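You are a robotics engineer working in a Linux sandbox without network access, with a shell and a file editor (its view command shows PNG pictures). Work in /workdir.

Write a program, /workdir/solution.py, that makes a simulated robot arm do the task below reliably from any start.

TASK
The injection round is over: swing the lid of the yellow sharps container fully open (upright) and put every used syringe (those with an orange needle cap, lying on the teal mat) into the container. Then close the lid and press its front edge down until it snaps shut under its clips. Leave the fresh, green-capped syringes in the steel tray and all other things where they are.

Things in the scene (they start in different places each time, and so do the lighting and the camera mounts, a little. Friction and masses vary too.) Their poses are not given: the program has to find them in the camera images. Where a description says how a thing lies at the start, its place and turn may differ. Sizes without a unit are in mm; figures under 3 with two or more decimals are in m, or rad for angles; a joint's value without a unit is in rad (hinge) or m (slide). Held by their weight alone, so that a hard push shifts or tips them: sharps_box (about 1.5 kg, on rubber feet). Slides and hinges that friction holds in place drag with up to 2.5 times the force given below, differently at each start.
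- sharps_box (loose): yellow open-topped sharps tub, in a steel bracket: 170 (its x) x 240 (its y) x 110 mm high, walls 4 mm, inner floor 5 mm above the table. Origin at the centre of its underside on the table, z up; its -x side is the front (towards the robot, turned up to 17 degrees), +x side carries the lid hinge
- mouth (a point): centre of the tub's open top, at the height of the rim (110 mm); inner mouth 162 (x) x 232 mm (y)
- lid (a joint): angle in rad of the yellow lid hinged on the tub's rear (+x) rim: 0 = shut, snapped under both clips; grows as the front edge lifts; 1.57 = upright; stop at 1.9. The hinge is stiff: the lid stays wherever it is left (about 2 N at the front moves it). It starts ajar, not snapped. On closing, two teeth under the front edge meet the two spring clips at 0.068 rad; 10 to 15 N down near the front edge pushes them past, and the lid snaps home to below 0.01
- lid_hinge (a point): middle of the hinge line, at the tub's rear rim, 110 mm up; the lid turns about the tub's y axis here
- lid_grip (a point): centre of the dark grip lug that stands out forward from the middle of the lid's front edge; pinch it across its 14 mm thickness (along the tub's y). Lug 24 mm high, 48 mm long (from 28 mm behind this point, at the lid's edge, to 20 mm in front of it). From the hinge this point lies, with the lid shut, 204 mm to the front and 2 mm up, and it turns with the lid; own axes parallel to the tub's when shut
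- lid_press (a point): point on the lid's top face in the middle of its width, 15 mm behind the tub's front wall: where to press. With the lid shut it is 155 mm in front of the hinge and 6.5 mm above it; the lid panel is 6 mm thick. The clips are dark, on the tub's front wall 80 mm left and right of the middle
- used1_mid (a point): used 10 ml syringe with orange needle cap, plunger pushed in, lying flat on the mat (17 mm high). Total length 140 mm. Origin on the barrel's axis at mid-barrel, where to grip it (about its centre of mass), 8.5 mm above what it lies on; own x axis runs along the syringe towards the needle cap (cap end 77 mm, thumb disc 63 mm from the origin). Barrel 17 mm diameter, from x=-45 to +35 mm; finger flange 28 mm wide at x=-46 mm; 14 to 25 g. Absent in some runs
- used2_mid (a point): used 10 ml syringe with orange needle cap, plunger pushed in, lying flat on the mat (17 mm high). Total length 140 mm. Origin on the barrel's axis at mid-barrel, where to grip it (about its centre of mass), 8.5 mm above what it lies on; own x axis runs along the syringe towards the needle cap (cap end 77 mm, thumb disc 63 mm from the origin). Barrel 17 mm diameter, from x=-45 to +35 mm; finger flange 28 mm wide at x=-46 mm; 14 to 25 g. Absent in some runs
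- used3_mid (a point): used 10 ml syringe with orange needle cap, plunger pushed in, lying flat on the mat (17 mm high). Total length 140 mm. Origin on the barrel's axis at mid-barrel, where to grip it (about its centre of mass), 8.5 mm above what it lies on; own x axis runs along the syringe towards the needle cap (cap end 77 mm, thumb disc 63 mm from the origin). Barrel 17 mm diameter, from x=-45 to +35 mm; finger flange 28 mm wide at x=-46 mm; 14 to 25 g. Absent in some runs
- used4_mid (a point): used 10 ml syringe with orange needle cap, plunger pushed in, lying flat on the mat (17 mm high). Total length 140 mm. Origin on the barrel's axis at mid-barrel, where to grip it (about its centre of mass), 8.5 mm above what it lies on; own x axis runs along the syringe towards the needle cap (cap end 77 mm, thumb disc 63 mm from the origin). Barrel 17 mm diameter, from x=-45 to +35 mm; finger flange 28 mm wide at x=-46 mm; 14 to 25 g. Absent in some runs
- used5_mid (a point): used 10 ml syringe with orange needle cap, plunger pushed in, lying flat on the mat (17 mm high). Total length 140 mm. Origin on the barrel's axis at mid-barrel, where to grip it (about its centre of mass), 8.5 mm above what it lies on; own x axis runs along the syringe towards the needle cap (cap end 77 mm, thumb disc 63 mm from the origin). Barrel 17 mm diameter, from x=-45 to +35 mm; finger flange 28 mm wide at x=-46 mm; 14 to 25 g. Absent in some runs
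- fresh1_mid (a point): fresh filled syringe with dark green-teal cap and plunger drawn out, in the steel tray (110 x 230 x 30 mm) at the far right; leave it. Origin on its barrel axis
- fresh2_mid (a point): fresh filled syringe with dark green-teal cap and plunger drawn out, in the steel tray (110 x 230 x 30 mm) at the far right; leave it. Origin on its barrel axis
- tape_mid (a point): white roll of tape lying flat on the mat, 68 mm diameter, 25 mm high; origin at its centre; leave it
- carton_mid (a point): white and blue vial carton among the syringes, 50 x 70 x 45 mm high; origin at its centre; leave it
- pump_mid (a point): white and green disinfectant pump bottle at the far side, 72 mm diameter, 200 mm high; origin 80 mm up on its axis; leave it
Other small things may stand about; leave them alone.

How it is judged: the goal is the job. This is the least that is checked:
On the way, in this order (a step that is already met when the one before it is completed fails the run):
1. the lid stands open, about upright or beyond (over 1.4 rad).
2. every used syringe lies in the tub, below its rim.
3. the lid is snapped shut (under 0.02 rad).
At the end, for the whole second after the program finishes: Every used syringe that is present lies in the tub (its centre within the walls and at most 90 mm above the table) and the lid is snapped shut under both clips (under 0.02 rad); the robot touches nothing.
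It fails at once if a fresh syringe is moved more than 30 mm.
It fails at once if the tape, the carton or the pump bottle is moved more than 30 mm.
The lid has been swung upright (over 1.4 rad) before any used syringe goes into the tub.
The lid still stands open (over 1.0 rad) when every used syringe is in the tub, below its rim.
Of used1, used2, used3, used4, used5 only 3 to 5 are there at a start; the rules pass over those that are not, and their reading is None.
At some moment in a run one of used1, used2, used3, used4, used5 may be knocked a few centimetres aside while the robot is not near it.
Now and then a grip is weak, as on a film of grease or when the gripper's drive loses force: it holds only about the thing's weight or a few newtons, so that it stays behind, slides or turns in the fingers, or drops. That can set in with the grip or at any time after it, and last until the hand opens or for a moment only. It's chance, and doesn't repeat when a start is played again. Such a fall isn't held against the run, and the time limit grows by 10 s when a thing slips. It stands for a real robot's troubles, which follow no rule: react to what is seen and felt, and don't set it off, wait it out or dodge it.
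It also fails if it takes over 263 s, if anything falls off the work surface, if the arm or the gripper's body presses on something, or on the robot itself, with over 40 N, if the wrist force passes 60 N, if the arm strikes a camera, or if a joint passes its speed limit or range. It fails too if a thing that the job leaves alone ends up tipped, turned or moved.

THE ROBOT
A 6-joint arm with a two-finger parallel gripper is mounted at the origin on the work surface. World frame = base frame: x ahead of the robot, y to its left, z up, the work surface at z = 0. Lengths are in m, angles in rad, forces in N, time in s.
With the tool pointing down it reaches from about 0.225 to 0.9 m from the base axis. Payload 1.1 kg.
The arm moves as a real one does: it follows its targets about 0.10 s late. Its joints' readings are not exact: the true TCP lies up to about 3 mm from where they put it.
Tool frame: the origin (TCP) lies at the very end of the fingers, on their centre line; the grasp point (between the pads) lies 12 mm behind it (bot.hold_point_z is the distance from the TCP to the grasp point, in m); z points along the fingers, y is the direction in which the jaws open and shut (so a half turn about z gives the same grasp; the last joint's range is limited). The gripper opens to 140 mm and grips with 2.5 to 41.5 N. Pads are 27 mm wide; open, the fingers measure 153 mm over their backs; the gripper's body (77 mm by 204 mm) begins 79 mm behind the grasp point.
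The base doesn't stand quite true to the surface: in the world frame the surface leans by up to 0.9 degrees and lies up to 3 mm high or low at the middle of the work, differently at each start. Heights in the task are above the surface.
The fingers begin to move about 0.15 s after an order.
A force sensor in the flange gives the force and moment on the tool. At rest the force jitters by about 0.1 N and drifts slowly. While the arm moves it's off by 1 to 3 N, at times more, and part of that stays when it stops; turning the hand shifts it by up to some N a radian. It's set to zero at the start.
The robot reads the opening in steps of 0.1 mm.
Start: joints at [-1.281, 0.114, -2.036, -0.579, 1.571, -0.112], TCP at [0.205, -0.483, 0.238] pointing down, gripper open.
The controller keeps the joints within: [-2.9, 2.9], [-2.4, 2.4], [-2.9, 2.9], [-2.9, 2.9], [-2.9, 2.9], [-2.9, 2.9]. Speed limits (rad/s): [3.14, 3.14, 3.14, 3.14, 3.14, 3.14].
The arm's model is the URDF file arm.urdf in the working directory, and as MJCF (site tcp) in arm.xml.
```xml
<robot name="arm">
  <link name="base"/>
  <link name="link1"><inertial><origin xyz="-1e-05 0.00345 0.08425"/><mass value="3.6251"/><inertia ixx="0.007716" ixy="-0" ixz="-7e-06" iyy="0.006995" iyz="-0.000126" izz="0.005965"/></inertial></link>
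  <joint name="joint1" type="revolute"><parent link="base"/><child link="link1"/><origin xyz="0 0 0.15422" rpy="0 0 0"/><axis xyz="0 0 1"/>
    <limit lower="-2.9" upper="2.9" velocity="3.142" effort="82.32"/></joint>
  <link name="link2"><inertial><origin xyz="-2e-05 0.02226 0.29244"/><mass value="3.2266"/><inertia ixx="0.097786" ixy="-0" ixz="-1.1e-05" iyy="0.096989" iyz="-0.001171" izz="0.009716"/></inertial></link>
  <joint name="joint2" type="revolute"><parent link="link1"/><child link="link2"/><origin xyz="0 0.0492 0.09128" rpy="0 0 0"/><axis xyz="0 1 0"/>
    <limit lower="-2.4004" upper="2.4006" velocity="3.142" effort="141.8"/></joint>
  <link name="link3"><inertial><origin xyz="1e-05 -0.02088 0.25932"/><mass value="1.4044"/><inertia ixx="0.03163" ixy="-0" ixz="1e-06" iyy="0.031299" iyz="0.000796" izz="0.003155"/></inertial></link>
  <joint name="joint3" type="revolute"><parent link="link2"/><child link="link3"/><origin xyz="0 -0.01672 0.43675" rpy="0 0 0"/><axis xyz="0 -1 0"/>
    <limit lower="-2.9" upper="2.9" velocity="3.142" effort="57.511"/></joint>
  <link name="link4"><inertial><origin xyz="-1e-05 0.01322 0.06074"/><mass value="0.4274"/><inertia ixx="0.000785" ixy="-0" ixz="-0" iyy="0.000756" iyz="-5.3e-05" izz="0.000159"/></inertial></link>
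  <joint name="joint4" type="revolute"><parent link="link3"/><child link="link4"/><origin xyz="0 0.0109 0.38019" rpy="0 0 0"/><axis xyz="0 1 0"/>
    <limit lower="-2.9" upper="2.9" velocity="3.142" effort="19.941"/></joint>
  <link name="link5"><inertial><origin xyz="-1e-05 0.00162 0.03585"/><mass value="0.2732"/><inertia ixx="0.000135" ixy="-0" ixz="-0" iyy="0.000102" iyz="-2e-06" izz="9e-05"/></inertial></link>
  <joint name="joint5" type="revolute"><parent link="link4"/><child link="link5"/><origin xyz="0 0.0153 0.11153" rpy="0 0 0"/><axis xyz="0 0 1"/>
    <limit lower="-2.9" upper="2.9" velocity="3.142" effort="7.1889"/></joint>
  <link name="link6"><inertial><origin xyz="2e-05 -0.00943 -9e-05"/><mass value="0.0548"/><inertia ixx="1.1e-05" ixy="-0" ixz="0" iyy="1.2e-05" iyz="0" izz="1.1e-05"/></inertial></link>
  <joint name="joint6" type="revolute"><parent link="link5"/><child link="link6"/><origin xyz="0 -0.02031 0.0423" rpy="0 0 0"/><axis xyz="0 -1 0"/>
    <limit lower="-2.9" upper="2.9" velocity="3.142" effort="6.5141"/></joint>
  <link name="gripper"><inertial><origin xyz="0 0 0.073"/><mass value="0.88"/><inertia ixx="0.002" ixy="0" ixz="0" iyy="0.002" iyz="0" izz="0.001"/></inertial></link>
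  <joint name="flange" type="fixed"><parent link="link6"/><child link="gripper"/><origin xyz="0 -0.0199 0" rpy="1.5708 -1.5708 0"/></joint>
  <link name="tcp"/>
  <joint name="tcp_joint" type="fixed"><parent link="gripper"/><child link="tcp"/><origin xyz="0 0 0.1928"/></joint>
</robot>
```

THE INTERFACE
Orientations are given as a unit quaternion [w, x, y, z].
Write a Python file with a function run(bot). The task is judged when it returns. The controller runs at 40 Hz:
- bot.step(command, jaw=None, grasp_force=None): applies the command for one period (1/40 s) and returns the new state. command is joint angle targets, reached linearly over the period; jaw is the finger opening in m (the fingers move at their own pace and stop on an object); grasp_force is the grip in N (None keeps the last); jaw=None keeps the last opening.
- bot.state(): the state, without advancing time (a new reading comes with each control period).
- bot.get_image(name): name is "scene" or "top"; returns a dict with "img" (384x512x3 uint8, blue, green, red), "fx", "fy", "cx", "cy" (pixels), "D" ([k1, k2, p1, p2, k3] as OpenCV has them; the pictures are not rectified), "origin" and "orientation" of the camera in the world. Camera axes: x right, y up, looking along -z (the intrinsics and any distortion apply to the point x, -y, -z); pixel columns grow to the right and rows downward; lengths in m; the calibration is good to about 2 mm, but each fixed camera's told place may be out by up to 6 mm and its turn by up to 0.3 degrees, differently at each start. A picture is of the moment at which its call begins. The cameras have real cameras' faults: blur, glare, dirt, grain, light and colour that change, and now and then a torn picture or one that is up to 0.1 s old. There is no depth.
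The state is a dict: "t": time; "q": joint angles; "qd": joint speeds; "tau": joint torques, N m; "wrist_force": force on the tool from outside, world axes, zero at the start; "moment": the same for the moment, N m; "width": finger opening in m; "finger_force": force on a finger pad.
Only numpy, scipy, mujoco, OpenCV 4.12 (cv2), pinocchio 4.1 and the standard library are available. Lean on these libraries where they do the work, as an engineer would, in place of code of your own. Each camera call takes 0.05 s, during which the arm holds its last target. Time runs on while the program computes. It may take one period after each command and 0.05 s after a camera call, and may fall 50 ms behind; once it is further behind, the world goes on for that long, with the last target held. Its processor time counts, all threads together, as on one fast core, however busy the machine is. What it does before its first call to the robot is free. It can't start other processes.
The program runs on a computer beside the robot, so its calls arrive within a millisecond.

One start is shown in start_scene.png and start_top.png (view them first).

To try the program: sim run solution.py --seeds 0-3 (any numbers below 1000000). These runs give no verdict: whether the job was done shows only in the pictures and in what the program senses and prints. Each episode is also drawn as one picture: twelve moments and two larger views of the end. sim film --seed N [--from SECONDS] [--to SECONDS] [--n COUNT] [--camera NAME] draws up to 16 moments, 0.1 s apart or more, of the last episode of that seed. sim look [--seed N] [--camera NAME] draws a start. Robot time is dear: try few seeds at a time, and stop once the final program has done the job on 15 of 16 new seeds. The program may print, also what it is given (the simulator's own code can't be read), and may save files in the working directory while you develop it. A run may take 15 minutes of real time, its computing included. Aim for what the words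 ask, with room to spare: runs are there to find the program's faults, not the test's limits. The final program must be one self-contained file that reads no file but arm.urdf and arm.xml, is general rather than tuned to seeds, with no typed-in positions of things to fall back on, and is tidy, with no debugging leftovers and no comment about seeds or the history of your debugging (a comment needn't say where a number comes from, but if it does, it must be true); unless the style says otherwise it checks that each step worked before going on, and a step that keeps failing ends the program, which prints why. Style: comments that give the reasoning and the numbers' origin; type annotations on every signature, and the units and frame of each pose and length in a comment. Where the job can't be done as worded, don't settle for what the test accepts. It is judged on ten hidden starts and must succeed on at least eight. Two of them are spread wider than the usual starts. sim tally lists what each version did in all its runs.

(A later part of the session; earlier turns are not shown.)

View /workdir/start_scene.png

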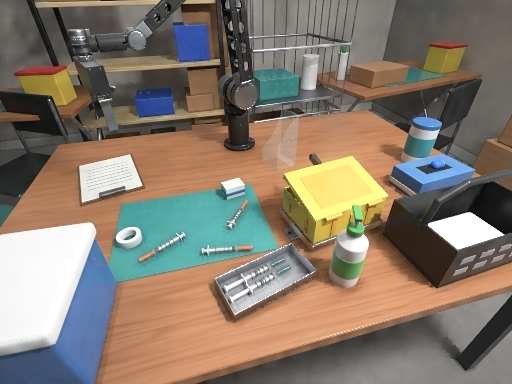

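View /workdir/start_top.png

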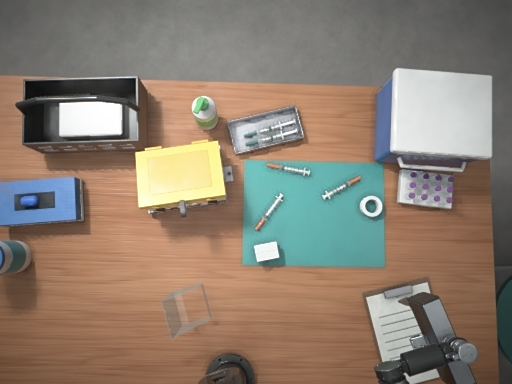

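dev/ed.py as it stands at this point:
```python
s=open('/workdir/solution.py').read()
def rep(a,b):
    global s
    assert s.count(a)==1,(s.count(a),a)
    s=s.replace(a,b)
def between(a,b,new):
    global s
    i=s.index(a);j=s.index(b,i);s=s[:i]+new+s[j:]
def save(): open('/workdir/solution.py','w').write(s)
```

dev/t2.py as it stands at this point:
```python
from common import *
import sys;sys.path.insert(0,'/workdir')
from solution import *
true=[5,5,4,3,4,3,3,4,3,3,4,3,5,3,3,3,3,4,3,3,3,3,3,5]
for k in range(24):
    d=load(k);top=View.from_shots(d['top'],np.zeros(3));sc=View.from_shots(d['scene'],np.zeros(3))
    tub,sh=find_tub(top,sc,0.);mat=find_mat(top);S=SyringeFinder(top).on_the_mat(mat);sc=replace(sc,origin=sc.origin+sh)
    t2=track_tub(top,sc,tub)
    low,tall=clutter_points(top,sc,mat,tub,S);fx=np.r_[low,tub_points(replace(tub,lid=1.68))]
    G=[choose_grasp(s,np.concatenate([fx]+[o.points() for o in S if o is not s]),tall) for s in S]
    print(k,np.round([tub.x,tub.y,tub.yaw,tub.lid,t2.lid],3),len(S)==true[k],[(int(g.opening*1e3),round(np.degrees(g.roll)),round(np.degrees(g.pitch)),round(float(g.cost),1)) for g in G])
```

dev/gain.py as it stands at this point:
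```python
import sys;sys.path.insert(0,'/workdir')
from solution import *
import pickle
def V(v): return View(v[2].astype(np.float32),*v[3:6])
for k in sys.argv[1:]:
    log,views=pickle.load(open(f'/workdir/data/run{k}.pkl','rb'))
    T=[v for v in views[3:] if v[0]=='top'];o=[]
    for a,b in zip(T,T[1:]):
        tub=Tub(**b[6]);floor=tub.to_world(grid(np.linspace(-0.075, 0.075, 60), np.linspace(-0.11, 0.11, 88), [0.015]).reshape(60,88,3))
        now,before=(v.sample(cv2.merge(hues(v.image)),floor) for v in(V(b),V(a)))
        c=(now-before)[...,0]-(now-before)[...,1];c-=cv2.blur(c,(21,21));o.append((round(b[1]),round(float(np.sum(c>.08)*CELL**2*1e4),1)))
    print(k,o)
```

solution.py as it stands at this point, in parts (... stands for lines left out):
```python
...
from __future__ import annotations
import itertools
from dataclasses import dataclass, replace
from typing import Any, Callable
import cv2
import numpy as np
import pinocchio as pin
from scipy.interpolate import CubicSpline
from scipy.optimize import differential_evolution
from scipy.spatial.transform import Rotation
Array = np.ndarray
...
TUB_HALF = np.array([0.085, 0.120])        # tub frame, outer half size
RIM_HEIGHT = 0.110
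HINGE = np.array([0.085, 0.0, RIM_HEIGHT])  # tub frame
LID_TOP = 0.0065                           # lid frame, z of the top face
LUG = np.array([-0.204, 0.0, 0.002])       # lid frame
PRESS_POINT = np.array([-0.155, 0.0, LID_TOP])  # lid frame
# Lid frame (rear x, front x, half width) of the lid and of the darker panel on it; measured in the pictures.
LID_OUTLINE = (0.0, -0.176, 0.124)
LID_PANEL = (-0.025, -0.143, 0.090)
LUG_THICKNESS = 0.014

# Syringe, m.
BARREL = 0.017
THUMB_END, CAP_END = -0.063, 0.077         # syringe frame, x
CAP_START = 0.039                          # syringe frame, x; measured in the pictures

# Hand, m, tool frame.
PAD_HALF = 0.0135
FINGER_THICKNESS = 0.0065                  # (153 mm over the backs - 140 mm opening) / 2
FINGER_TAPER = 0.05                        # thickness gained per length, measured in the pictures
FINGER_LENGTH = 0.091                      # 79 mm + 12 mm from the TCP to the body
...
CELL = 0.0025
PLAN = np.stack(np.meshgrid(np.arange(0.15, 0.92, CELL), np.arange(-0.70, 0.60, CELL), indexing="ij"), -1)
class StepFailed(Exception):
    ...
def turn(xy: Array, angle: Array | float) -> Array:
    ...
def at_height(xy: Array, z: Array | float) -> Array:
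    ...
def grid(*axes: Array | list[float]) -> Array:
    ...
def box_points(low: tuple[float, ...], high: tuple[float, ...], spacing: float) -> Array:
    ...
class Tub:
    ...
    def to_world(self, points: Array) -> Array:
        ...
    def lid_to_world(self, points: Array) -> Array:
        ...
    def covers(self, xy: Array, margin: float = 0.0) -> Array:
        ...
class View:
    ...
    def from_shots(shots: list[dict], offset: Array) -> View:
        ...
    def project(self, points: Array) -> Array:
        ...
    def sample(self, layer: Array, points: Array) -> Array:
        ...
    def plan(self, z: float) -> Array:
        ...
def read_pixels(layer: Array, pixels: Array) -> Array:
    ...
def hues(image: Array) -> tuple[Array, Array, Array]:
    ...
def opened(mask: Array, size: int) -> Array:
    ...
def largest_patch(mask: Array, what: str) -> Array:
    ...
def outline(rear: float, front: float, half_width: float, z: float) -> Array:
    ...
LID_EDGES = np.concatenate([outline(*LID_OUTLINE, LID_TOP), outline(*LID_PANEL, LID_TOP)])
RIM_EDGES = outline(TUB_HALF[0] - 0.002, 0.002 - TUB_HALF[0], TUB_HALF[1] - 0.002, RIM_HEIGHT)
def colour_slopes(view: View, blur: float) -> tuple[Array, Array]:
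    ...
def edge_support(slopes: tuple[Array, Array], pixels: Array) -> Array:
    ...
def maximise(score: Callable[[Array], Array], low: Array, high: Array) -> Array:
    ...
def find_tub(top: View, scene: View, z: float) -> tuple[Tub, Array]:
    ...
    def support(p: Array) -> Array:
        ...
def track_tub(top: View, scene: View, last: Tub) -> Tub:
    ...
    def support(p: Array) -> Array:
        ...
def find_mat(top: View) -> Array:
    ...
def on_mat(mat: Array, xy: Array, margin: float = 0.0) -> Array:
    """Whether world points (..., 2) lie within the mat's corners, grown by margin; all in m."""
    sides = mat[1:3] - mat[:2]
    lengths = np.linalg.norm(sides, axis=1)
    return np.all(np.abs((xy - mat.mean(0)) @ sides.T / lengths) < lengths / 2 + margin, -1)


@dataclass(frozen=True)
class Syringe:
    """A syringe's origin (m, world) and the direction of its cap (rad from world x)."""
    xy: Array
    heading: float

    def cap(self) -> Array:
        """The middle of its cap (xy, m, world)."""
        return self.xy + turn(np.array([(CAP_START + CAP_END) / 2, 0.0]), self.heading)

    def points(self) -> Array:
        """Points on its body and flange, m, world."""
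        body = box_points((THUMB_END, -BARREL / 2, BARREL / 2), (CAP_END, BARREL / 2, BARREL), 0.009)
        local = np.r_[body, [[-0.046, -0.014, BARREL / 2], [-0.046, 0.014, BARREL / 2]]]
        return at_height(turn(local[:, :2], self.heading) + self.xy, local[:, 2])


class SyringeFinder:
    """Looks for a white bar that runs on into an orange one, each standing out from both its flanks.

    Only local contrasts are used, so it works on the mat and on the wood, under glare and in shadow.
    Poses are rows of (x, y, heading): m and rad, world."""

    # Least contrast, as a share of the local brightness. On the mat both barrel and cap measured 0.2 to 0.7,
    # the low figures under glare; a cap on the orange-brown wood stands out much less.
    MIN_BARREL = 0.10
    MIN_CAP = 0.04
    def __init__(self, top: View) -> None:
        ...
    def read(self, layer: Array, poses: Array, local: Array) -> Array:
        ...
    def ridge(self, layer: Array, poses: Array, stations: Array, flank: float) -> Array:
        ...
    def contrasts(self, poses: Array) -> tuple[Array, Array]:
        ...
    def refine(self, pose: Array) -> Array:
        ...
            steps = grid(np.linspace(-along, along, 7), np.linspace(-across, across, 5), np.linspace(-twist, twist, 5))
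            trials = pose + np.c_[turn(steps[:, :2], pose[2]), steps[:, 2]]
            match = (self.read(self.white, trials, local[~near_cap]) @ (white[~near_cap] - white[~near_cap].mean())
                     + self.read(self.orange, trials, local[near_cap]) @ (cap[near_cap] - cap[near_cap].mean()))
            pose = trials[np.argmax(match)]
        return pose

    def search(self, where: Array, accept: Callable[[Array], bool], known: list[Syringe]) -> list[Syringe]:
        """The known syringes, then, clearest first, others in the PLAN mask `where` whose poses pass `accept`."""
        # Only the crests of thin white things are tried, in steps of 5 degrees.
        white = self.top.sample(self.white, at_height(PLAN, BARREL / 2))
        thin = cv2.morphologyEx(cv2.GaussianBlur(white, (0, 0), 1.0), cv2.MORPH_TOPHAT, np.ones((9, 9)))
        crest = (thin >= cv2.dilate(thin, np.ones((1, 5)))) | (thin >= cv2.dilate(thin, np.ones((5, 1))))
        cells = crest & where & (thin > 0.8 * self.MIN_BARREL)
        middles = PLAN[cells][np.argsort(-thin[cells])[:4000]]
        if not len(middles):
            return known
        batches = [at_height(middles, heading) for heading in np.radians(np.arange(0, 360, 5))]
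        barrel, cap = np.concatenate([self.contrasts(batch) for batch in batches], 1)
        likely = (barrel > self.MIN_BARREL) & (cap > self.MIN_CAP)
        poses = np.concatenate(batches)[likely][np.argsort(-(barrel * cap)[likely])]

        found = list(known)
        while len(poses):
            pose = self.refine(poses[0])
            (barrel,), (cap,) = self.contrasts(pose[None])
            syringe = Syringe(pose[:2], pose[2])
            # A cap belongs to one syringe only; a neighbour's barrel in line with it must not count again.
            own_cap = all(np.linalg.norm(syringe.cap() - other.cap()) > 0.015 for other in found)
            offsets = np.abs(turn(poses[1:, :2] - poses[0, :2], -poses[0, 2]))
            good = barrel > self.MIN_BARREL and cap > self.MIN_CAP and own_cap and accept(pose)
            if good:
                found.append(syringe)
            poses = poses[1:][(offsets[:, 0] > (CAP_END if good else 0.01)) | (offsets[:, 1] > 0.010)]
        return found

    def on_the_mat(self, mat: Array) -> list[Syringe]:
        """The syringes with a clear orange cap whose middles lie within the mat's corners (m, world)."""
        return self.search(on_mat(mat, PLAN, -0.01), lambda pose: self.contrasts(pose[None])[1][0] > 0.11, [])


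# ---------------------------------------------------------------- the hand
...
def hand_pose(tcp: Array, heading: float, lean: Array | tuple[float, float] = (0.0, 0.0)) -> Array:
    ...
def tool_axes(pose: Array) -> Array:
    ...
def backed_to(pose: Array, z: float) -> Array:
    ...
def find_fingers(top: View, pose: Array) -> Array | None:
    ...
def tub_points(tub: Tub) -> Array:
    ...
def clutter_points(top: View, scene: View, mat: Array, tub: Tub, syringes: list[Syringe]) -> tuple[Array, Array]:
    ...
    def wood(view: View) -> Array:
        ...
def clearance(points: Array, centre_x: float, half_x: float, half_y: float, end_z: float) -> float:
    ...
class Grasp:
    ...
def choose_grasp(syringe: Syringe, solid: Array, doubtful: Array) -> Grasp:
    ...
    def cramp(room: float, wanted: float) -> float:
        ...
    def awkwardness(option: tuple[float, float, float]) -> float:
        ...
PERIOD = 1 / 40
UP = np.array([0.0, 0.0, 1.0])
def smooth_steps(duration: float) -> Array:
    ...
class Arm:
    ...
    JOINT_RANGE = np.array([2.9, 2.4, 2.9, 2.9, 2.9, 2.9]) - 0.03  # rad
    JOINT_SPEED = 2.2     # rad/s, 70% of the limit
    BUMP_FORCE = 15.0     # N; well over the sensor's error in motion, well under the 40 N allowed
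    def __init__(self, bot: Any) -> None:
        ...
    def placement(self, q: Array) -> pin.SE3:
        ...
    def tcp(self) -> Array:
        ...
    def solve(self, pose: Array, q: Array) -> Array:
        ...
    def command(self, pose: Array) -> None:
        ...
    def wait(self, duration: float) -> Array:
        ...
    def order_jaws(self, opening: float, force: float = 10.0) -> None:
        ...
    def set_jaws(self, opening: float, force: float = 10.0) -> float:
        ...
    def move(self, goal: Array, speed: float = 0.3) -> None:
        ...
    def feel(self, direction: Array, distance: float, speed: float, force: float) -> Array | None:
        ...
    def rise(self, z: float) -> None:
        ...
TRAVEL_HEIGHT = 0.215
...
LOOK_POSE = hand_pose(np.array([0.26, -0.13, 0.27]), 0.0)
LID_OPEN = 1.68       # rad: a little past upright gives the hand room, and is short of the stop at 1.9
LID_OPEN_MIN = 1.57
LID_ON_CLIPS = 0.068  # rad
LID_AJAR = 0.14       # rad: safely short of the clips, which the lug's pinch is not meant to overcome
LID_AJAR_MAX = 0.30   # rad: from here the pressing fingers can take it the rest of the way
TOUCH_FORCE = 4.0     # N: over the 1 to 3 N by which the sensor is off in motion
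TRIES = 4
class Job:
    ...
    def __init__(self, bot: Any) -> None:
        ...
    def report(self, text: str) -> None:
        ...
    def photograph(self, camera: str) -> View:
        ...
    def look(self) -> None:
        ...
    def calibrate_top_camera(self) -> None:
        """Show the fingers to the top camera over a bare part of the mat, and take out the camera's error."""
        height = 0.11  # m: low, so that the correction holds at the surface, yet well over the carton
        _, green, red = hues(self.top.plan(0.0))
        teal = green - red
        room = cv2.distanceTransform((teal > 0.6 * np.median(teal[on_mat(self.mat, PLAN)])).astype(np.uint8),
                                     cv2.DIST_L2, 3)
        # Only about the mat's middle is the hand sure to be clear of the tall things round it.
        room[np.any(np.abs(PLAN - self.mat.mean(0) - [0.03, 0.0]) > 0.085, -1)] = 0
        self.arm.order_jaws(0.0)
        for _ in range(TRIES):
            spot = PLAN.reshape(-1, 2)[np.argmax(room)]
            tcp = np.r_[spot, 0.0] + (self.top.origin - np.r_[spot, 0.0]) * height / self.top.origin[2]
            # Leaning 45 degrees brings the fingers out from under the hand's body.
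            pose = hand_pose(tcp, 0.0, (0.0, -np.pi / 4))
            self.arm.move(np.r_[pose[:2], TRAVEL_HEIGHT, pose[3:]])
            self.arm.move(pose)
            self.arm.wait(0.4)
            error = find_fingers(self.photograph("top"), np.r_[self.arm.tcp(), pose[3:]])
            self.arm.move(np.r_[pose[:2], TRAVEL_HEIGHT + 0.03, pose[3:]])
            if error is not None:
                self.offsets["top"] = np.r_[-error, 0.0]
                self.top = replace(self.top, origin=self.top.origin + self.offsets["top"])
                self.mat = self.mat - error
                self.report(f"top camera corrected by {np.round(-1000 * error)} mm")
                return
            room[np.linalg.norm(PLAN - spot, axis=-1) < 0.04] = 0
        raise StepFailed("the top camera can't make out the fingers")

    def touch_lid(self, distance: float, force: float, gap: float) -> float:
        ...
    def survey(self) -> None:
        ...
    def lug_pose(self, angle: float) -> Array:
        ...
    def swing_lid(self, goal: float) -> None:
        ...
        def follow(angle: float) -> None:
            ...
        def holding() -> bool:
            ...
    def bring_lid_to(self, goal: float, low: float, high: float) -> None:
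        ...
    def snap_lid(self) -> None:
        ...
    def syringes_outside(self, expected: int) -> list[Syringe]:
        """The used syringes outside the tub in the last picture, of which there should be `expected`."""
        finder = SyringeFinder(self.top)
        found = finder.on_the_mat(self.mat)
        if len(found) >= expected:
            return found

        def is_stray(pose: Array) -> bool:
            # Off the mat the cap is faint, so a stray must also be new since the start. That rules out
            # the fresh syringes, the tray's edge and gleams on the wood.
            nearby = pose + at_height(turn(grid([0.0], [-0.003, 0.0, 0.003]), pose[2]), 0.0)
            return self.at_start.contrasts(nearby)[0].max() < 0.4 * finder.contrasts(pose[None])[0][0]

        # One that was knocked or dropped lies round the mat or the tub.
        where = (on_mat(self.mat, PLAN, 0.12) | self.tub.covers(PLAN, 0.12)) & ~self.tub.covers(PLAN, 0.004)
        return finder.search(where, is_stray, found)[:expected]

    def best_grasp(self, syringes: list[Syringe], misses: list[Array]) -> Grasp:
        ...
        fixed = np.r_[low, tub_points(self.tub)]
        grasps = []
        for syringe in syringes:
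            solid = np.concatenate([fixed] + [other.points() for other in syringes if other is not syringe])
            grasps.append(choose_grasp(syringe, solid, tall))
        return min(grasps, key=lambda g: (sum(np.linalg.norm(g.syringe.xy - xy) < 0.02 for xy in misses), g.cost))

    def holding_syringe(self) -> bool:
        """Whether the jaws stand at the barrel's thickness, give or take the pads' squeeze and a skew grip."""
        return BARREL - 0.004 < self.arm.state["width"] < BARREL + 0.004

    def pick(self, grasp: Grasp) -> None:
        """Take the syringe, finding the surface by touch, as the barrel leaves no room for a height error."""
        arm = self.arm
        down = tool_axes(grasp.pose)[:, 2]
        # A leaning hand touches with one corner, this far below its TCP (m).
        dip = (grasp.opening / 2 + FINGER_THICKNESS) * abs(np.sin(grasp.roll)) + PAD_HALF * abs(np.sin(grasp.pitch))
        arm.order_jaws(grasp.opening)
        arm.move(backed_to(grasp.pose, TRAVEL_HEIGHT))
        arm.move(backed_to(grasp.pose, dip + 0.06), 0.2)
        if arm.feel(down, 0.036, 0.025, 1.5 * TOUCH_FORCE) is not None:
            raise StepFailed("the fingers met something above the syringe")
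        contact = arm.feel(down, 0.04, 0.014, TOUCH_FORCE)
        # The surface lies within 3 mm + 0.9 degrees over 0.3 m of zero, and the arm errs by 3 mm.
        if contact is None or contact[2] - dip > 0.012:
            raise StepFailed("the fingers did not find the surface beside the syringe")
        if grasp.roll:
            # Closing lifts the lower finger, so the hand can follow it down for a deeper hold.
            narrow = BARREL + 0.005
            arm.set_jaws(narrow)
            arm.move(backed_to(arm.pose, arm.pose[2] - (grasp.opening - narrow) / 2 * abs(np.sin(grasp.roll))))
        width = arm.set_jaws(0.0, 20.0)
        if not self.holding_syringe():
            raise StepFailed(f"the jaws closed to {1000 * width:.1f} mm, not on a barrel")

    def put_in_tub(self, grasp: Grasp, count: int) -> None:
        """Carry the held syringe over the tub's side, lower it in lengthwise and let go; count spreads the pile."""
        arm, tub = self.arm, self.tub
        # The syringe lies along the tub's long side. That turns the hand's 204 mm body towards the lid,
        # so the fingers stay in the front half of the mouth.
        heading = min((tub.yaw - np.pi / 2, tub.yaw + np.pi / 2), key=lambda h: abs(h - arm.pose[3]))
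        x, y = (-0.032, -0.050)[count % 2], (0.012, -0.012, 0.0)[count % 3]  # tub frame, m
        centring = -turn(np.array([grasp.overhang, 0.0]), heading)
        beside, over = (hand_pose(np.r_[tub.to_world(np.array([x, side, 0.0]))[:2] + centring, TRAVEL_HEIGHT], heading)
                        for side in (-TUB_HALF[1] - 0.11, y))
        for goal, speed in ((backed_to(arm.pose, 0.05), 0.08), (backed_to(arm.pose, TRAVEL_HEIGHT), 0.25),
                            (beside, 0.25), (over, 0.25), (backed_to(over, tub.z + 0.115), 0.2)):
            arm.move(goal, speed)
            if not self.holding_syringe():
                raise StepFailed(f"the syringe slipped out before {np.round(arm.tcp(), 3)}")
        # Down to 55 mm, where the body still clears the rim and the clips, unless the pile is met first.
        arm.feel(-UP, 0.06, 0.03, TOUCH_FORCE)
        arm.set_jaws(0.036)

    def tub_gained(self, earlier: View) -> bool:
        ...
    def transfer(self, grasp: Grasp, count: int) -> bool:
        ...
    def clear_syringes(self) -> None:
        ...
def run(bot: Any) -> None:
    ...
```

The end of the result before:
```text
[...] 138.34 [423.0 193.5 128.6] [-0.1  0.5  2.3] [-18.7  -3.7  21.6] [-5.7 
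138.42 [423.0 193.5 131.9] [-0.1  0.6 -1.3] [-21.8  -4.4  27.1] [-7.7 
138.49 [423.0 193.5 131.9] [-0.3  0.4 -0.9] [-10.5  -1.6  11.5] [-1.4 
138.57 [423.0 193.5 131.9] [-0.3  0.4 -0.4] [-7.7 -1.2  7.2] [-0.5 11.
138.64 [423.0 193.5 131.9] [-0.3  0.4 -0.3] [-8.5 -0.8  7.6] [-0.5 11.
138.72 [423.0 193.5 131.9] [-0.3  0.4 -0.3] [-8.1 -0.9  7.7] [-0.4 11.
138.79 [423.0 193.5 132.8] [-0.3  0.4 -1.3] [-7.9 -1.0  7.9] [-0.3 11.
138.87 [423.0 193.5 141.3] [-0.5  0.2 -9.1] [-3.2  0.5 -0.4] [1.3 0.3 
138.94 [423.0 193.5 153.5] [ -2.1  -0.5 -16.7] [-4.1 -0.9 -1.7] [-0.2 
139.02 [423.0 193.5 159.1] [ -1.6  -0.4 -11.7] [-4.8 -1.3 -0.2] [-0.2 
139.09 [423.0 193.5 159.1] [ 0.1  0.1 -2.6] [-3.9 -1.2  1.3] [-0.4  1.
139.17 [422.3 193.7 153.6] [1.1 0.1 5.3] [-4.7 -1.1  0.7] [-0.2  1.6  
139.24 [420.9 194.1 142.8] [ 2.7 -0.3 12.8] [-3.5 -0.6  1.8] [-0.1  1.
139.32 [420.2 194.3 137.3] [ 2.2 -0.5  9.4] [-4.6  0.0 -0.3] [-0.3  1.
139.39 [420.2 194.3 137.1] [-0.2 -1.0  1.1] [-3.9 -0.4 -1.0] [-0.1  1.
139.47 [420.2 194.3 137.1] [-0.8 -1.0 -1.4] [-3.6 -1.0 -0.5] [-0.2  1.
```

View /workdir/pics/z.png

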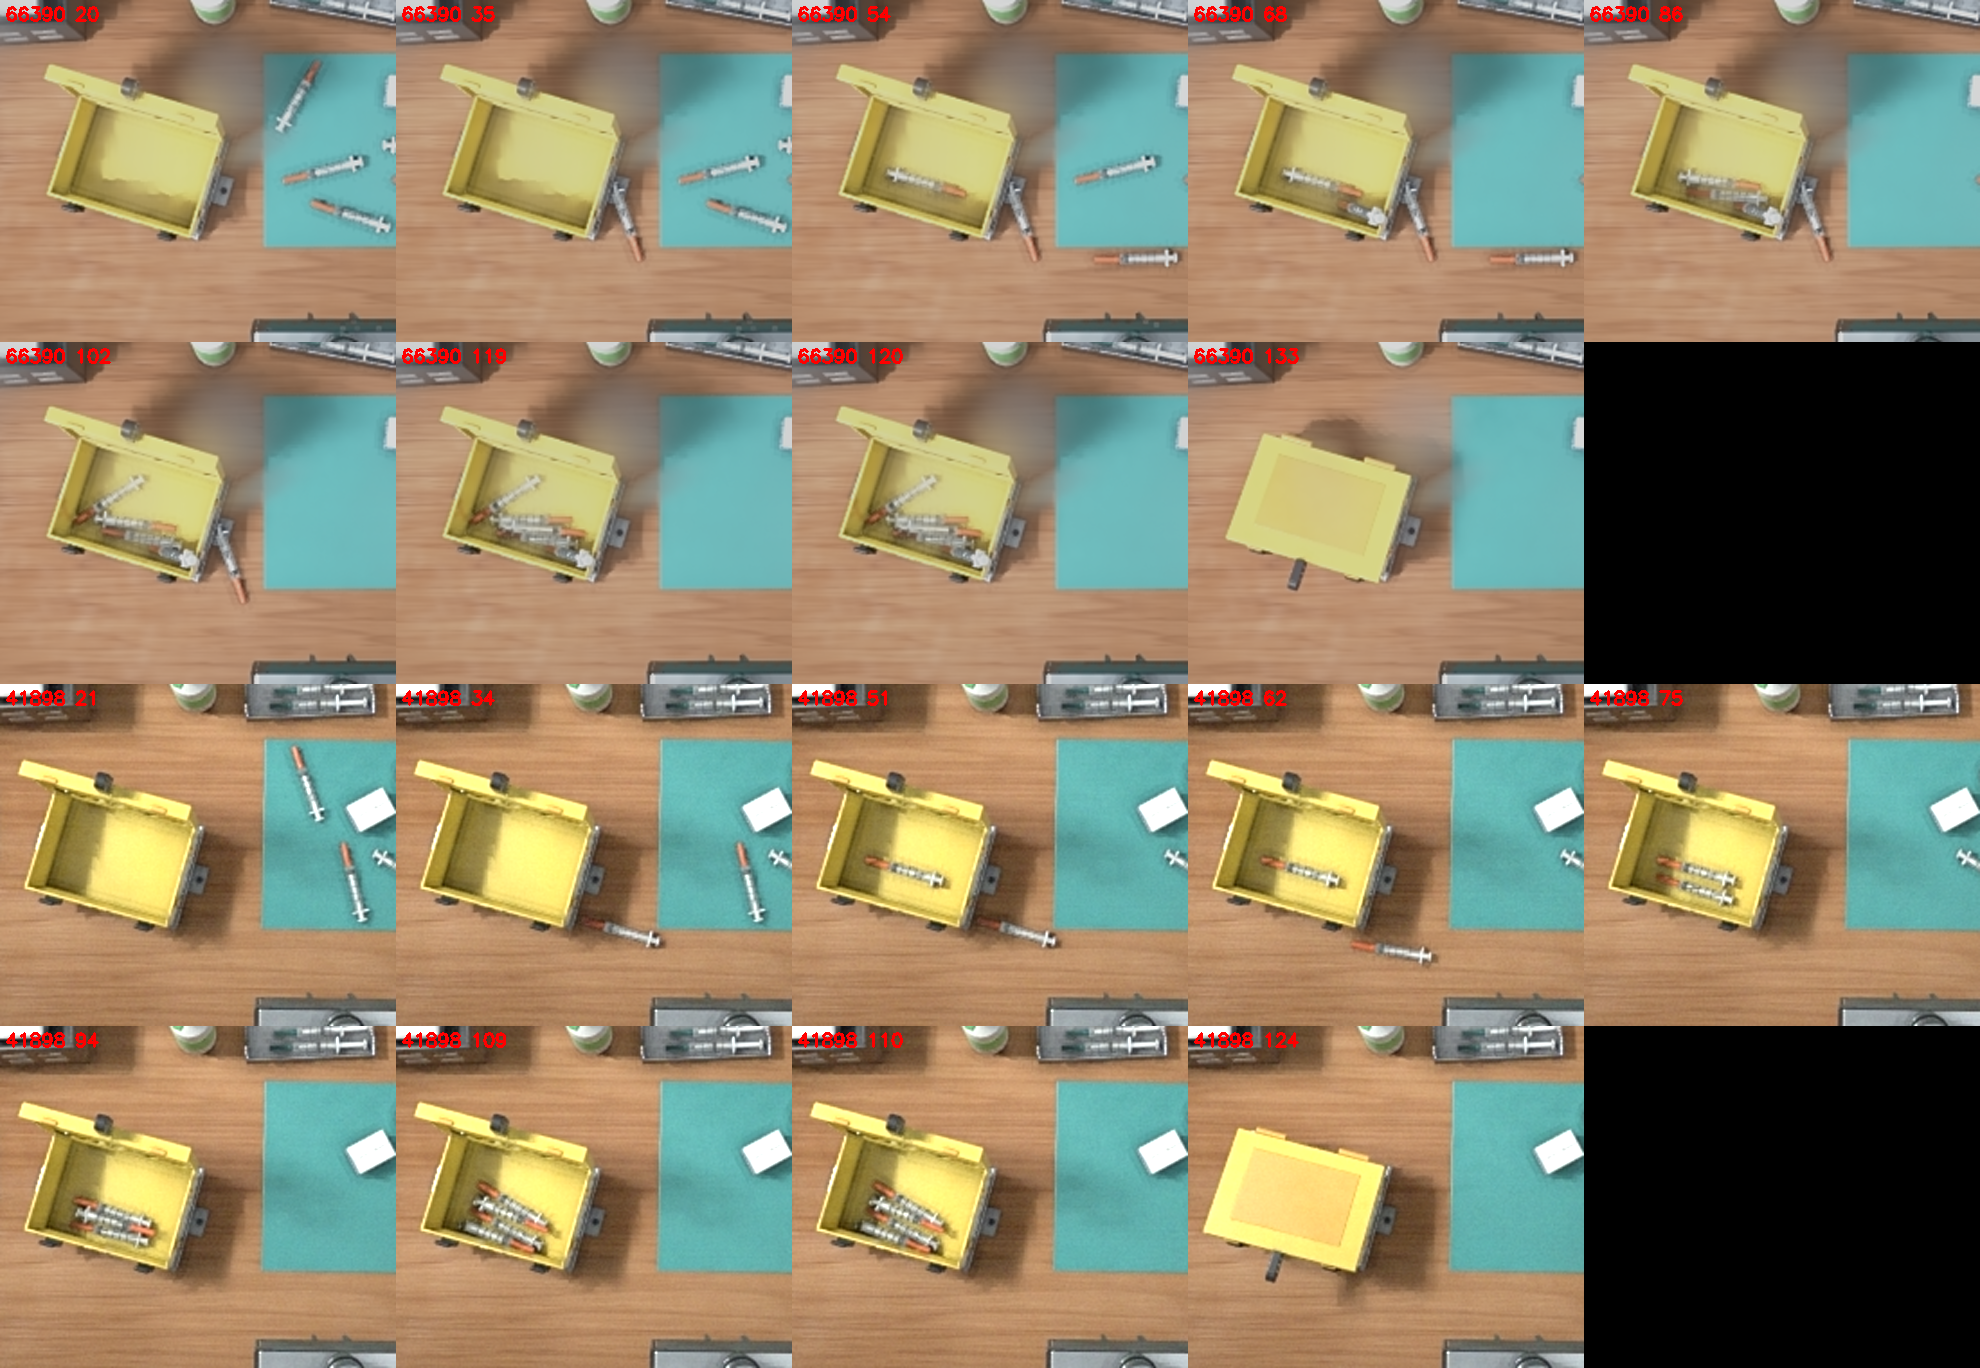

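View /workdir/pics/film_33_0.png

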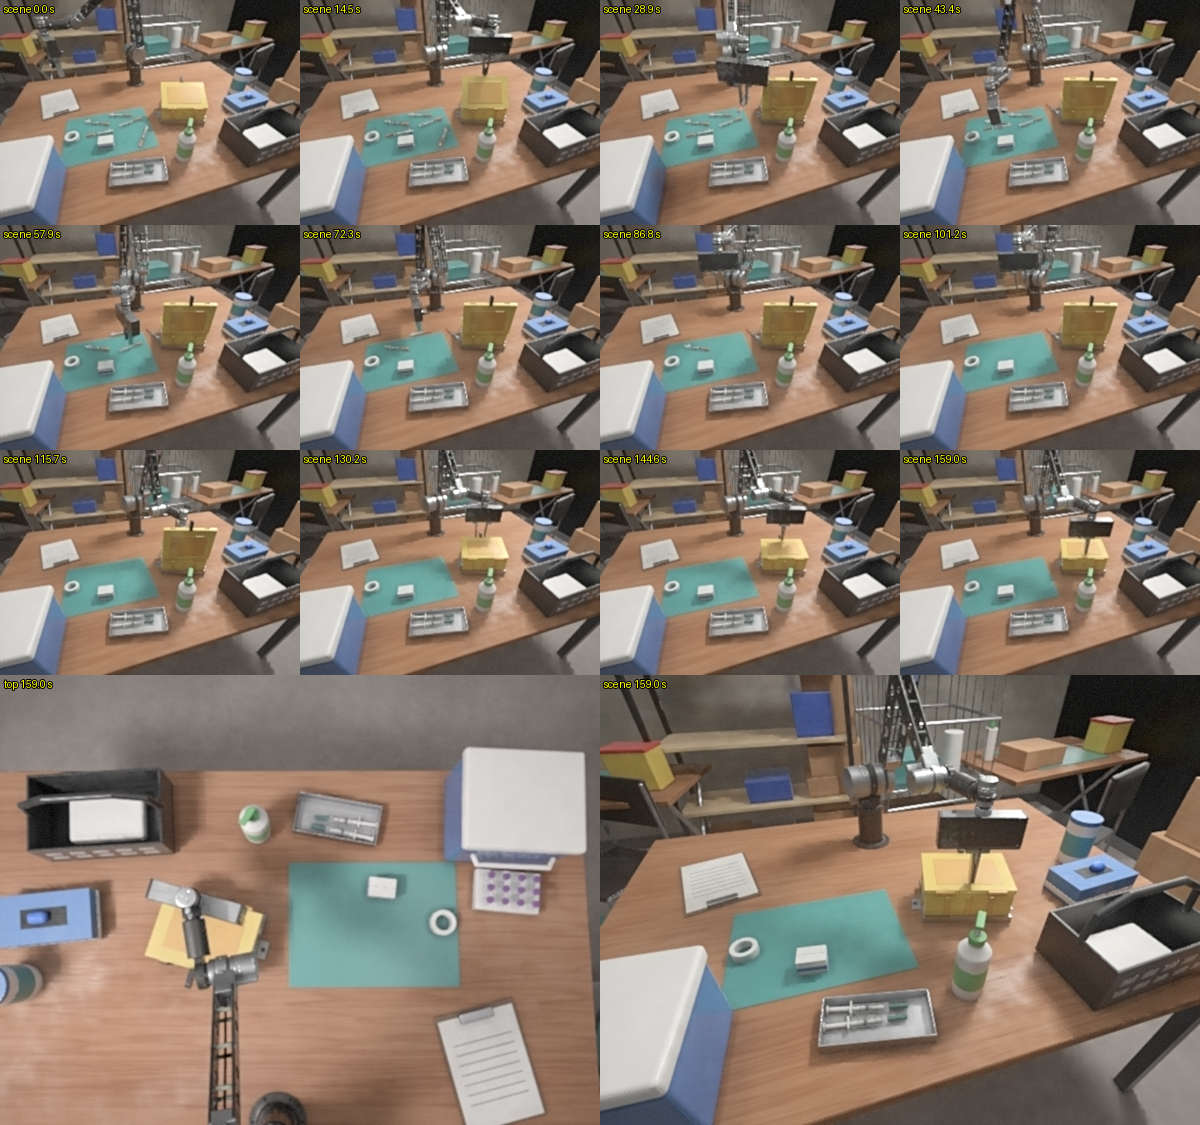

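```bash
cd /workdir; cat > dev/stray.py <<'E'
import sys;sys.path.insert(0,'/workdir')
from solution import *
import pickle
def V(v): return View(v[2].astype(np.float32),*v[3:6])
for k in sys.argv[1:]:
    log,views=pickle.load(open(f'/workdir/data/run{k}.pkl','rb'))
    T=[v for v in views[3:] if v[0]=='top' and v[6]]
    t0=replace(V(views[0]),origin=T[0][5]);f0=SyringeFinder(t0);mat=find_mat(t0)
    for v in T[:-1]:
        f=SyringeFinder(V(v));tub=Tub(**v[6]);on=f.on_the_mat(mat)
        where=(on_mat(mat,PLAN,.12)|tub.covers(PLAN,.12))&~tub.covers(PLAN,.004)
        o=[]
        for s in f.search(where,lambda p:True,on)[len(on):]:
            p=np.r_[s.xy,s.heading];nb=p+at_height(turn(grid([0.0],[-0.003,0.0,0.003]),p[2]),0.0)
            o.append(f"{p.round(2)} {np.ravel(f.contrasts(p[None])).round(2)} was {f0.contrasts(nb)[0].max():.2f}")
        print(k,round(v[1]),len(on),o)
        if k=='66390': 
            p=f.refine(np.array([.4,.031,-2.75]));print('    ',p.round(3),np.ravel(f.contrasts(p[None])).round(2))
E
python3 dev/stray.py 66390 43355 41898 45819 37787 62095
```

```text
66390 20 5 ['[ 0.48 -0.16  1.81] [0.42 0.24] was 0.42', '[ 0.39 -0.21  1.25] [0.44 0.18] was 0.45', '[ 0.42 -0.34  1.11] [0.4  0.18] was 0.42', '[ 0.52 -0.28  4.71] [0.43 0.16] was 0.44', '[ 0.58 -0.08  5.76] [0.45 0.15] was 0.44', '[ 0.41 -0.16  4.44] [0.17 0.12] was 0.18', '[ 0.64 -0.11  2.65] [0.13 0.13] was 0.21']
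     [ 0.39   0.028 -2.762] [-0.03 -0.  ]
66390 35 4 ['[ 0.48 -0.16  1.81] [0.41 0.24] was 0.42', '[ 0.39 -0.21  1.25] [0.43 0.18] was 0.45', '[ 0.42 -0.34  1.11] [0.39 0.18] was 0.42', '[ 0.52 -0.28  4.71] [0.41 0.16] was 0.44', '[ 0.41 -0.16  4.44] [0.16 0.12] was 0.18']
     [ 0.4    0.031 -2.843] [0.51 0.02]
66390 54 2 ['[ 0.48 -0.16  1.81] [0.42 0.24] was 0.42', '[ 0.33 -0.18  1.57] [0.51 0.08] was -0.02', '[ 0.42 -0.34  1.11] [0.39 0.18] was 0.42']
     [ 0.4    0.031 -2.843] [0.51 0.03]
66390 68 1 ['[ 0.33 -0.18  1.57] [0.51 0.08] was -0.02', '[ 0.42 -0.34  1.11] [0.4  0.18] was 0.42']
     [ 0.4    0.031 -2.843] [0.52 0.04]
66390 86 1 ['[ 0.42 -0.34  1.11] [0.39 0.18] was 0.42']
     [ 0.4    0.031 -2.843] [0.5  0.03]
66390 102 0 ['[0.4  0.03 3.45] [0.51 0.04] was -0.04']
     [ 0.4    0.031 -2.83 ] [0.51 0.04]
66390 119 0 []
     [ 0.389  0.028 -2.762] [-0.04 -0.  ]
66390 120 0 []
     [ 0.389  0.028 -2.762] [-0.04 -0.  ]
43355 22 5 ['[ 0.47 -0.17  0.17] [0.52 0.2 ] was 0.53', '[ 0.57 -0.09  6.06] [0.47 0.18] was 0.47', '[ 0.47 -0.38  1.5 ] [0.39 0.07] was 0.32', '[ 0.65 -0.26  4.48] [0.5  0.18] was 0.49', '[ 0.51 -0.21  0.35] [0.53 0.13] was 0.55', '[ 0.64 -0.3   1.31] [0.25 0.1 ] was 0.26', '[ 0.55 -0.2   3.53] [0.27 0.09] was 0.28', '[ 0.62 -0.1   2.97] [0.16 0.12] was 0.15', '[ 0.52 -0.16  3.36] [0.2  0.13] was 0.20']
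43355 36 4 ['[0.55 0.05 4.99] [0.47 0.14] was -0.04', '[ 0.47 -0.17  0.17] [0.53 0.2 ] was 0.53', '[ 0.47 -0.38  1.5 ] [0.39 0.08] was 0.32', '[ 0.65 -0.26  4.48] [0.5  0.18] was 0.49', '[ 0.51 -0.21  0.35] [0.53 0.13] was 0.55', '[ 0.64 -0.3   1.31] [0.25 0.1 ] was 0.26', '[ 0.55 -0.2   3.53] [0.27 0.09] was 0.28', '[ 0.52 -0.16  3.36] [0.2  0.13] was 0.20']
43355 55 3 ['[0.54 0.06 4.89] [0.47 0.12] was -0.07', '[ 0.47 -0.38  1.5 ] [0.39 0.07] was 0.32', '[ 0.65 -0.26  4.48] [0.5  0.18] was 0.49', '[ 0.51 -0.21  0.35] [0.53 0.13] was 0.55', '[ 0.64 -0.3   1.31] [0.25 0.1 ] was 0.26', '[ 0.55 -0.2   3.53] [0.28 0.09] was 0.28']
43355 68 2 ['[0.54 0.06 4.89] [0.47 0.12] was -0.07', '[ 0.47 -0.38  1.5 ] [0.39 0.07] was 0.32', '[ 0.65 -0.26  4.48] [0.5  0.18] was 0.49', '[ 0.64 -0.3   1.31] [0.25 0.11] was 0.26']
43355 87 1 ['[0.54 0.06 4.89] [0.47 0.12] was -0.07', '[ 0.65 -0.26  4.48] [0.5  0.18] was 0.49', '[ 0.64 -0.3   1.31] [0.25 0.1 ] was 0.26']
43355 102 0 ['[0.54 0.06 4.89] [0.47 0.12] was -0.07']
43355 119 0 []
43355 120 0 []
41898 21 4 ['[ 0.46 -0.26  4.19] [0.52 0.22] was 0.52', '[ 0.58 -0.4   3.35] [0.73 0.19] was 0.74', '[ 0.4  -0.2   0.25] [0.62 0.21] was 0.58', '[ 0.58 -0.11  0.34] [0.65 0.23] was 0.64', '[ 0.52 -0.41  0.16] [0.24 0.14] was 0.26', '[ 0.62 -0.1   3.52] [0.3  0.14] was 0.30', '[ 0.46 -0.18  3.43] [0.25 0.16] was 0.26']
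41898 34 3 ['[0.34 0.03 1.31] [0.55 0.12] was -0.05', '[ 0.46 -0.26  4.19] [0.52 0.22] was 0.52', '[ 0.58 -0.4   3.35] [0.72 0.18] was 0.74', '[ 0.4  -0.2   0.25] [0.63 0.23] was 0.58', '[ 0.52 -0.41  0.16] [0.24 0.13] was 0.26', '[ 0.46 -0.18  3.42] [0.28 0.14] was 0.26']
41898 51 2 ['[0.34 0.03 1.31] [0.53 0.1 ] was -0.05', '[ 0.58 -0.4   3.35] [0.72 0.18] was 0.74', '[ 0.46 -0.26  4.19] [0.53 0.23] was 0.52', '[ 0.52 -0.41  0.16] [0.24 0.12] was 0.26']
41898 62 2 ['[0.31 0.06 1.42] [0.58 0.18] was -0.03', '[ 0.46 -0.26  4.19] [0.53 0.21] was 0.52', '[ 0.58 -0.4   3.35] [0.72 0.18] was 0.74', '[ 0.53 -0.41  0.17] [0.24 0.15] was 0.25']
41898 75 2 ['[ 0.46 -0.26  4.19] [0.52 0.22] was 0.52', '[ 0.58 -0.4   3.35] [0.73 0.18] was 0.74', '[ 0.53 -0.41  0.17] [0.23 0.14] was 0.25', '[ 0.43 -0.31  1.01] [0.11 0.12] was 0.10']
41898 94 1 ['[ 0.58 -0.4   3.35] [0.73 0.18] was 0.74', '[ 0.53 -0.41  0.17] [0.25 0.15] was 0.25']
41898 109 0 []
41898 110 0 []
45819 22 3 ['[ 0.59 -0.33  3.43] [0.22 0.12] was 0.24', '[ 0.53 -0.24  5.89] [0.16 0.09] was 0.19', '[ 0.6  -0.1   4.13] [0.26 0.11] was 0.26']
45819 33 3 ['[ 0.58 -0.22  5.75] [0.14 0.07] was -0.01', '[ 0.59 -0.33  3.42] [0.22 0.11] was 0.24', '[ 0.58 -0.14  0.96] [0.11 0.1 ] was 0.15', '[ 0.6  -0.1   4.13] [0.19 0.13] was 0.18']
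45819 51 2 ['[ 0.59 -0.33  3.42] [0.22 0.12] was 0.24', '[ 0.64 -0.04  4.14] [0.25 0.11] was -0.02']
45819 69 1 ['[ 0.64 -0.04  4.14] [0.29 0.12] was -0.02']
45819 87 0 []
37787 22 3 ['[ 0.58 -0.27  1.83] [0.3  0.19] was 0.31', '[ 0.42 -0.08  5.25] [0.23 0.18] was 0.24', '[ 0.51 -0.35  1.51] [0.28 0.17] was 0.29', '[0.72 0.43 4.93] [0.13 0.06] was 0.16']
37787 40 2 ['[ 0.59 -0.27  1.83] [0.3  0.17] was 0.31', '[ 0.45 -0.3   1.75] [0.26 0.18] was -0.01', '[0.72 0.43 4.93] [0.14 0.05] was 0.13']
37787 57 1 ['[ 0.59 -0.27  1.83] [0.31 0.17] was 0.31', '[0.72 0.43 4.92] [0.11 0.05] was 0.14']
37787 75 0 []
62095 22 4 ['[ 0.54 -0.27  1.76] [0.45 0.2 ] was 0.42', '[ 0.48 -0.23  1.75] [0.42 0.21] was 0.42', '[ 0.58 -0.07  3.07] [0.49 0.18] was -0.04', '[ 0.61 -0.19  4.74] [0.41 0.2 ] was 0.42', '[ 0.53 -0.06  6.15] [0.18 0.13] was 0.40', '[ 0.61 -0.24  1.56] [0.2  0.13] was 0.20', '[ 0.7  -0.09  4.63] [0.14 0.09] was 0.11']
62095 40 3 ['[ 0.48 -0.23  1.75] [0.41 0.21] was 0.42', '[ 0.58 -0.07  3.07] [0.48 0.18] was -0.04', '[ 0.61 -0.19  4.74] [0.41 0.2 ] was 0.42', '[ 0.53 -0.06  6.15] [0.18 0.13] was 0.40', '[ 0.61 -0.24  1.56] [0.2  0.14] was 0.20', '[ 0.7  -0.09  4.63] [0.14 0.09] was 0.11']
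62095 57 2 ['[ 0.58 -0.07  3.07] [0.47 0.18] was -0.04', '[ 0.61 -0.19  4.74] [0.4 0.2] was 0.42', '[ 0.53 -0.06  6.16] [0.17 0.14] was 0.40', '[ 0.61 -0.24  1.56] [0.2  0.13] was 0.20', '[ 0.7  -0.09  4.63] [0.13 0.09] was 0.11']
62095 76 1 ['[ 0.58 -0.07  3.07] [0.48 0.18] was -0.04', '[ 0.53 -0.06  6.16] [0.17 0.14] was 0.40', '[ 0.7  -0.09  4.63] [0.14 0.09] was 0.11']
62095 94 0 ['[ 0.7  -0.09  4.63] [0.14 0.09] was 0.11']
```

```bash
cd /workdir/dev; python3 - <<'E'
from ed import *
between("    def search(self","    def on_the_mat",'''    def search(self, where: Array, accept: Callable[[Array], bool], known: list[Syringe], limit: int) -> list[Syringe]:
        """The known syringes, then others in the PLAN mask `where` whose poses pass `accept`: limit in all."""
        # Only the crests of thin white things are tried, in steps of 5 degrees.
        white = self.top.sample(self.white, at_height(PLAN, BARREL / 2))
        thin = cv2.morphologyEx(cv2.GaussianBlur(white, (0, 0), 1.0), cv2.MORPH_TOPHAT, np.ones((9, 9)))
        crest = (thin >= cv2.dilate(thin, np.ones((1, 5)))) | (thin >= cv2.dilate(thin, np.ones((5, 1))))
        cells = crest & where & (thin > 0.8 * self.MIN_BARREL)
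        middles = PLAN[cells][np.argsort(-thin[cells])[:4000]]
        if not len(middles):
            return known
        batches = [at_height(middles, heading) for heading in np.radians(np.arange(0, 360, 5))]
        barrel, cap = np.concatenate([self.contrasts(batch) for batch in batches], 1)
        likely = (barrel > self.MIN_BARREL) & (cap > self.MIN_CAP)
        # Clearest first. The allowance lets a clear barrel with a faint cap outrank a faint barrel.
        poses = np.concatenate(batches)[likely][np.argsort(-(barrel * (cap + 0.05))[likely])]

        found = list(known)
        for syringe in found:
            poses = poses[~syringe.explains(poses)]
        while len(poses) and len(found) < limit:
            pose = self.refine(poses[0])
            (barrel,), (cap,) = self.contrasts(pose[None])
            poses = poses[np.linalg.norm((poses - poses[0]) / [0.008, 0.008, 0.3], axis=1) > 1]
            if (barrel > self.MIN_BARREL and cap > self.MIN_CAP and accept(pose)
                    and not any(syringe.explains(pose[None])[0] for syringe in found)):
                found.append(Syringe(pose[:2], pose[2]))
                poses = poses[~found[-1].explains(poses)]
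        return found

''')
between("    def cap(self)","    def points(self)",'''    def explains(self, poses: Array) -> Array:
        """Which trial poses (rows of x, y, heading; m and rad, world) have their middle or their cap on this one."""
        caps = poses[:, :2] + turn(np.array([(CAP_START + CAP_END) / 2, 0.0]), poses[:, 2])
        local = turn(np.stack([poses[:, :2], caps]) - self.xy, -self.heading)
        return np.any((local[..., 0] > THUMB_END) & (local[..., 0] < CAP_END + 0.01) & (np.abs(local[..., 1]) < 0.011), 0)

''')
rep('''the orange-brown wood stands out much less.
    MIN_BARREL = 0.10
    MIN_CAP = 0.04''','''the orange-brown wood measured as little as 0.02.
    MIN_BARREL = 0.10
    MIN_CAP_ON_MAT = 0.11
    MIN_CAP = 0.005''')
rep('''        return self.search(on_mat(mat, PLAN, -0.01), lambda pose: self.contrasts(pose[None])[1][0] > 0.11, [])''',
'''        return self.search(on_mat(mat, PLAN, -0.01),
                           lambda pose: self.contrasts(pose[None])[1][0] > self.MIN_CAP_ON_MAT, [], MOST_SYRINGES)''')
rep("BARREL = 0.017\n","MOST_SYRINGES = 5\nBARREL = 0.017\n")
rep("finder.search(where, is_stray, found)[:expected]","finder.search(where, is_stray, found, expected)")
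rep('''        # Only about the mat's middle is the hand sure to be clear of the tall things round it.
        room[np.any(np.abs(PLAN - self.mat.mean(0) - [0.03, 0.0]) > 0.085, -1)] = 0''','''        # Just beyond the mat's middle the hand is clear of the tall things round it, and the arm isn't folded tight.
        room[np.any(np.abs(PLAN - self.mat.mean(0) - [0.06, -0.015]) > [0.06, 0.08], -1)] = -1''')
rep("axis=-1) < 0.04] = 0","axis=-1) < 0.04] = -1")
between("    def holding_syringe","    def pick(","")
rep('''        if not self.holding_syringe():
            raise StepFailed(f"the jaws''','''        if abs(width - BARREL) > 0.004:  # the cap is thinner than that, and the flange or two barrels thicker
            raise StepFailed(f"the jaws''')
rep("if not self.holding_syringe():","if arm.state[\"width\"] < 0.004:  # one that has only slid in the fingers is carried on")
save()
E
cd ..; sed -i 's/lambda p:True,on)/lambda p:True,on,9)/; /k==.66390/,$d' dev/stray.py; python3 dev/stray.py 66390 45819 62095 | cut -c1-260; python3 dev/t2.py | cut -c1-50 | grep -c True
python3 - <<'E'
from solution import *
class B:
    def state(s): return {'q':np.array([-1.281, 0.114, -2.036, -0.579, 1.571, -0.112])}
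a=Arm(B())
for p in([.51,-.18,.11],[.51,-.18,.245],[.62,-.33,.11]):
    g=hand_pose(np.array(p),0,(0,-np.pi/4));q=a.q
    for s in np.linspace(0,1,20): q=a.solve(a.pose+s*(g-a.pose),q)
    a.placement(q);print(q.round(2),a.data.oMi[4].translation.round(3))
E
```

```text
66390 20 5 ['[ 0.8  -0.21  4.57] [0.16 0.01] was 0.19']
66390 35 4 ['[0.4  0.03 3.45] [0.5  0.02] was -0.04', '[ 0.8  -0.21  4.57] [0.14 0.02] was 0.18']
66390 54 2 ['[ 0.33 -0.18  1.57] [0.51 0.08] was -0.02', '[0.4  0.03 3.45] [0.5  0.03] was -0.04', '[ 0.8  -0.21  4.57] [0.16 0.01] was 0.19', '[ 0.35 -0.12  4.65] [0.14 0.01] was 0.14']
66390 68 1 ['[ 0.33 -0.18  1.57] [0.51 0.08] was -0.02', '[0.4  0.03 3.45] [0.51 0.04] was -0.04', '[ 0.8  -0.21  4.57] [0.16 0.01] was 0.19', '[ 0.35 -0.12  4.65] [0.14 0.01] was 0.14']
66390 86 1 ['[0.4  0.03 3.45] [0.5  0.03] was -0.04', '[ 0.8  -0.21  4.57] [0.16 0.02] was 0.19']
66390 102 0 ['[0.4  0.03 3.45] [0.52 0.04] was -0.04', '[ 0.8  -0.21  4.57] [0.17 0.01] was 0.19']
66390 119 0 ['[ 0.8  -0.21  4.57] [0.14 0.02] was 0.18']
66390 120 0 ['[ 0.8  -0.21  4.57] [0.14 0.02] was 0.18']
45819 22 3 ['[0.62 0.   5.94] [0.15 0.04] was 0.02']
45819 33 3 ['[0.62 0.   5.94] [0.17 0.04] was 0.01']
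45819 51 2 []
45819 69 1 []
45819 87 0 ['[0.62 0.   5.93] [0.15 0.03] was 0.02']
62095 22 4 ['[ 0.75 -0.19  1.6 ] [0.38 0.01] was 0.38', '[ 0.69 -0.16  4.8 ] [0.11 0.05] was 0.11', '[ 0.72 -0.15  4.78] [0.35 0.01] was 0.32']
62095 40 3 ['[ 0.75 -0.19  1.59] [0.37 0.01] was 0.38', '[ 0.69 -0.16  4.8 ] [0.11 0.05] was 0.11']
62095 57 2 ['[ 0.75 -0.19  1.59] [0.35 0.01] was 0.38', '[0.47 0.07 1.26] [0.34 0.02] was 0.06', '[ 0.69 -0.16  4.8 ] [0.11 0.06] was 0.11', '[ 0.72 -0.16  4.77] [0.32 0.01] was 0.34']
62095 76 1 ['[ 0.75 -0.19  1.59] [0.37 0.01] was 0.38', '[0.47 0.07 1.26] [0.34 0.02] was 0.06', '[ 0.69 -0.16  4.8 ] [0.1  0.06] was 0.11', '[ 0.72 -0.16  4.78] [0.33 0.01] was 0.34']
62095 94 0 ['[0.51 0.25 4.65] [0.2  0.01] was 0.04', '[ 0.75 -0.16  4.74] [0.28 0.01] was 0.23', '[ 0.69 -0.25  1.5 ] [0.1  0.02] was 0.10']
24
[-0.63  0.78 -2.47 -2.36  2.   -0.48] [ 0.24  -0.122  0.178]
[-0.63  0.28 -2.47 -1.86  2.   -0.48] [ 0.24  -0.122  0.313]
[-0.73  0.82 -2.01 -1.9   2.06 -0.57] [ 0.353 -0.259  0.183]
```

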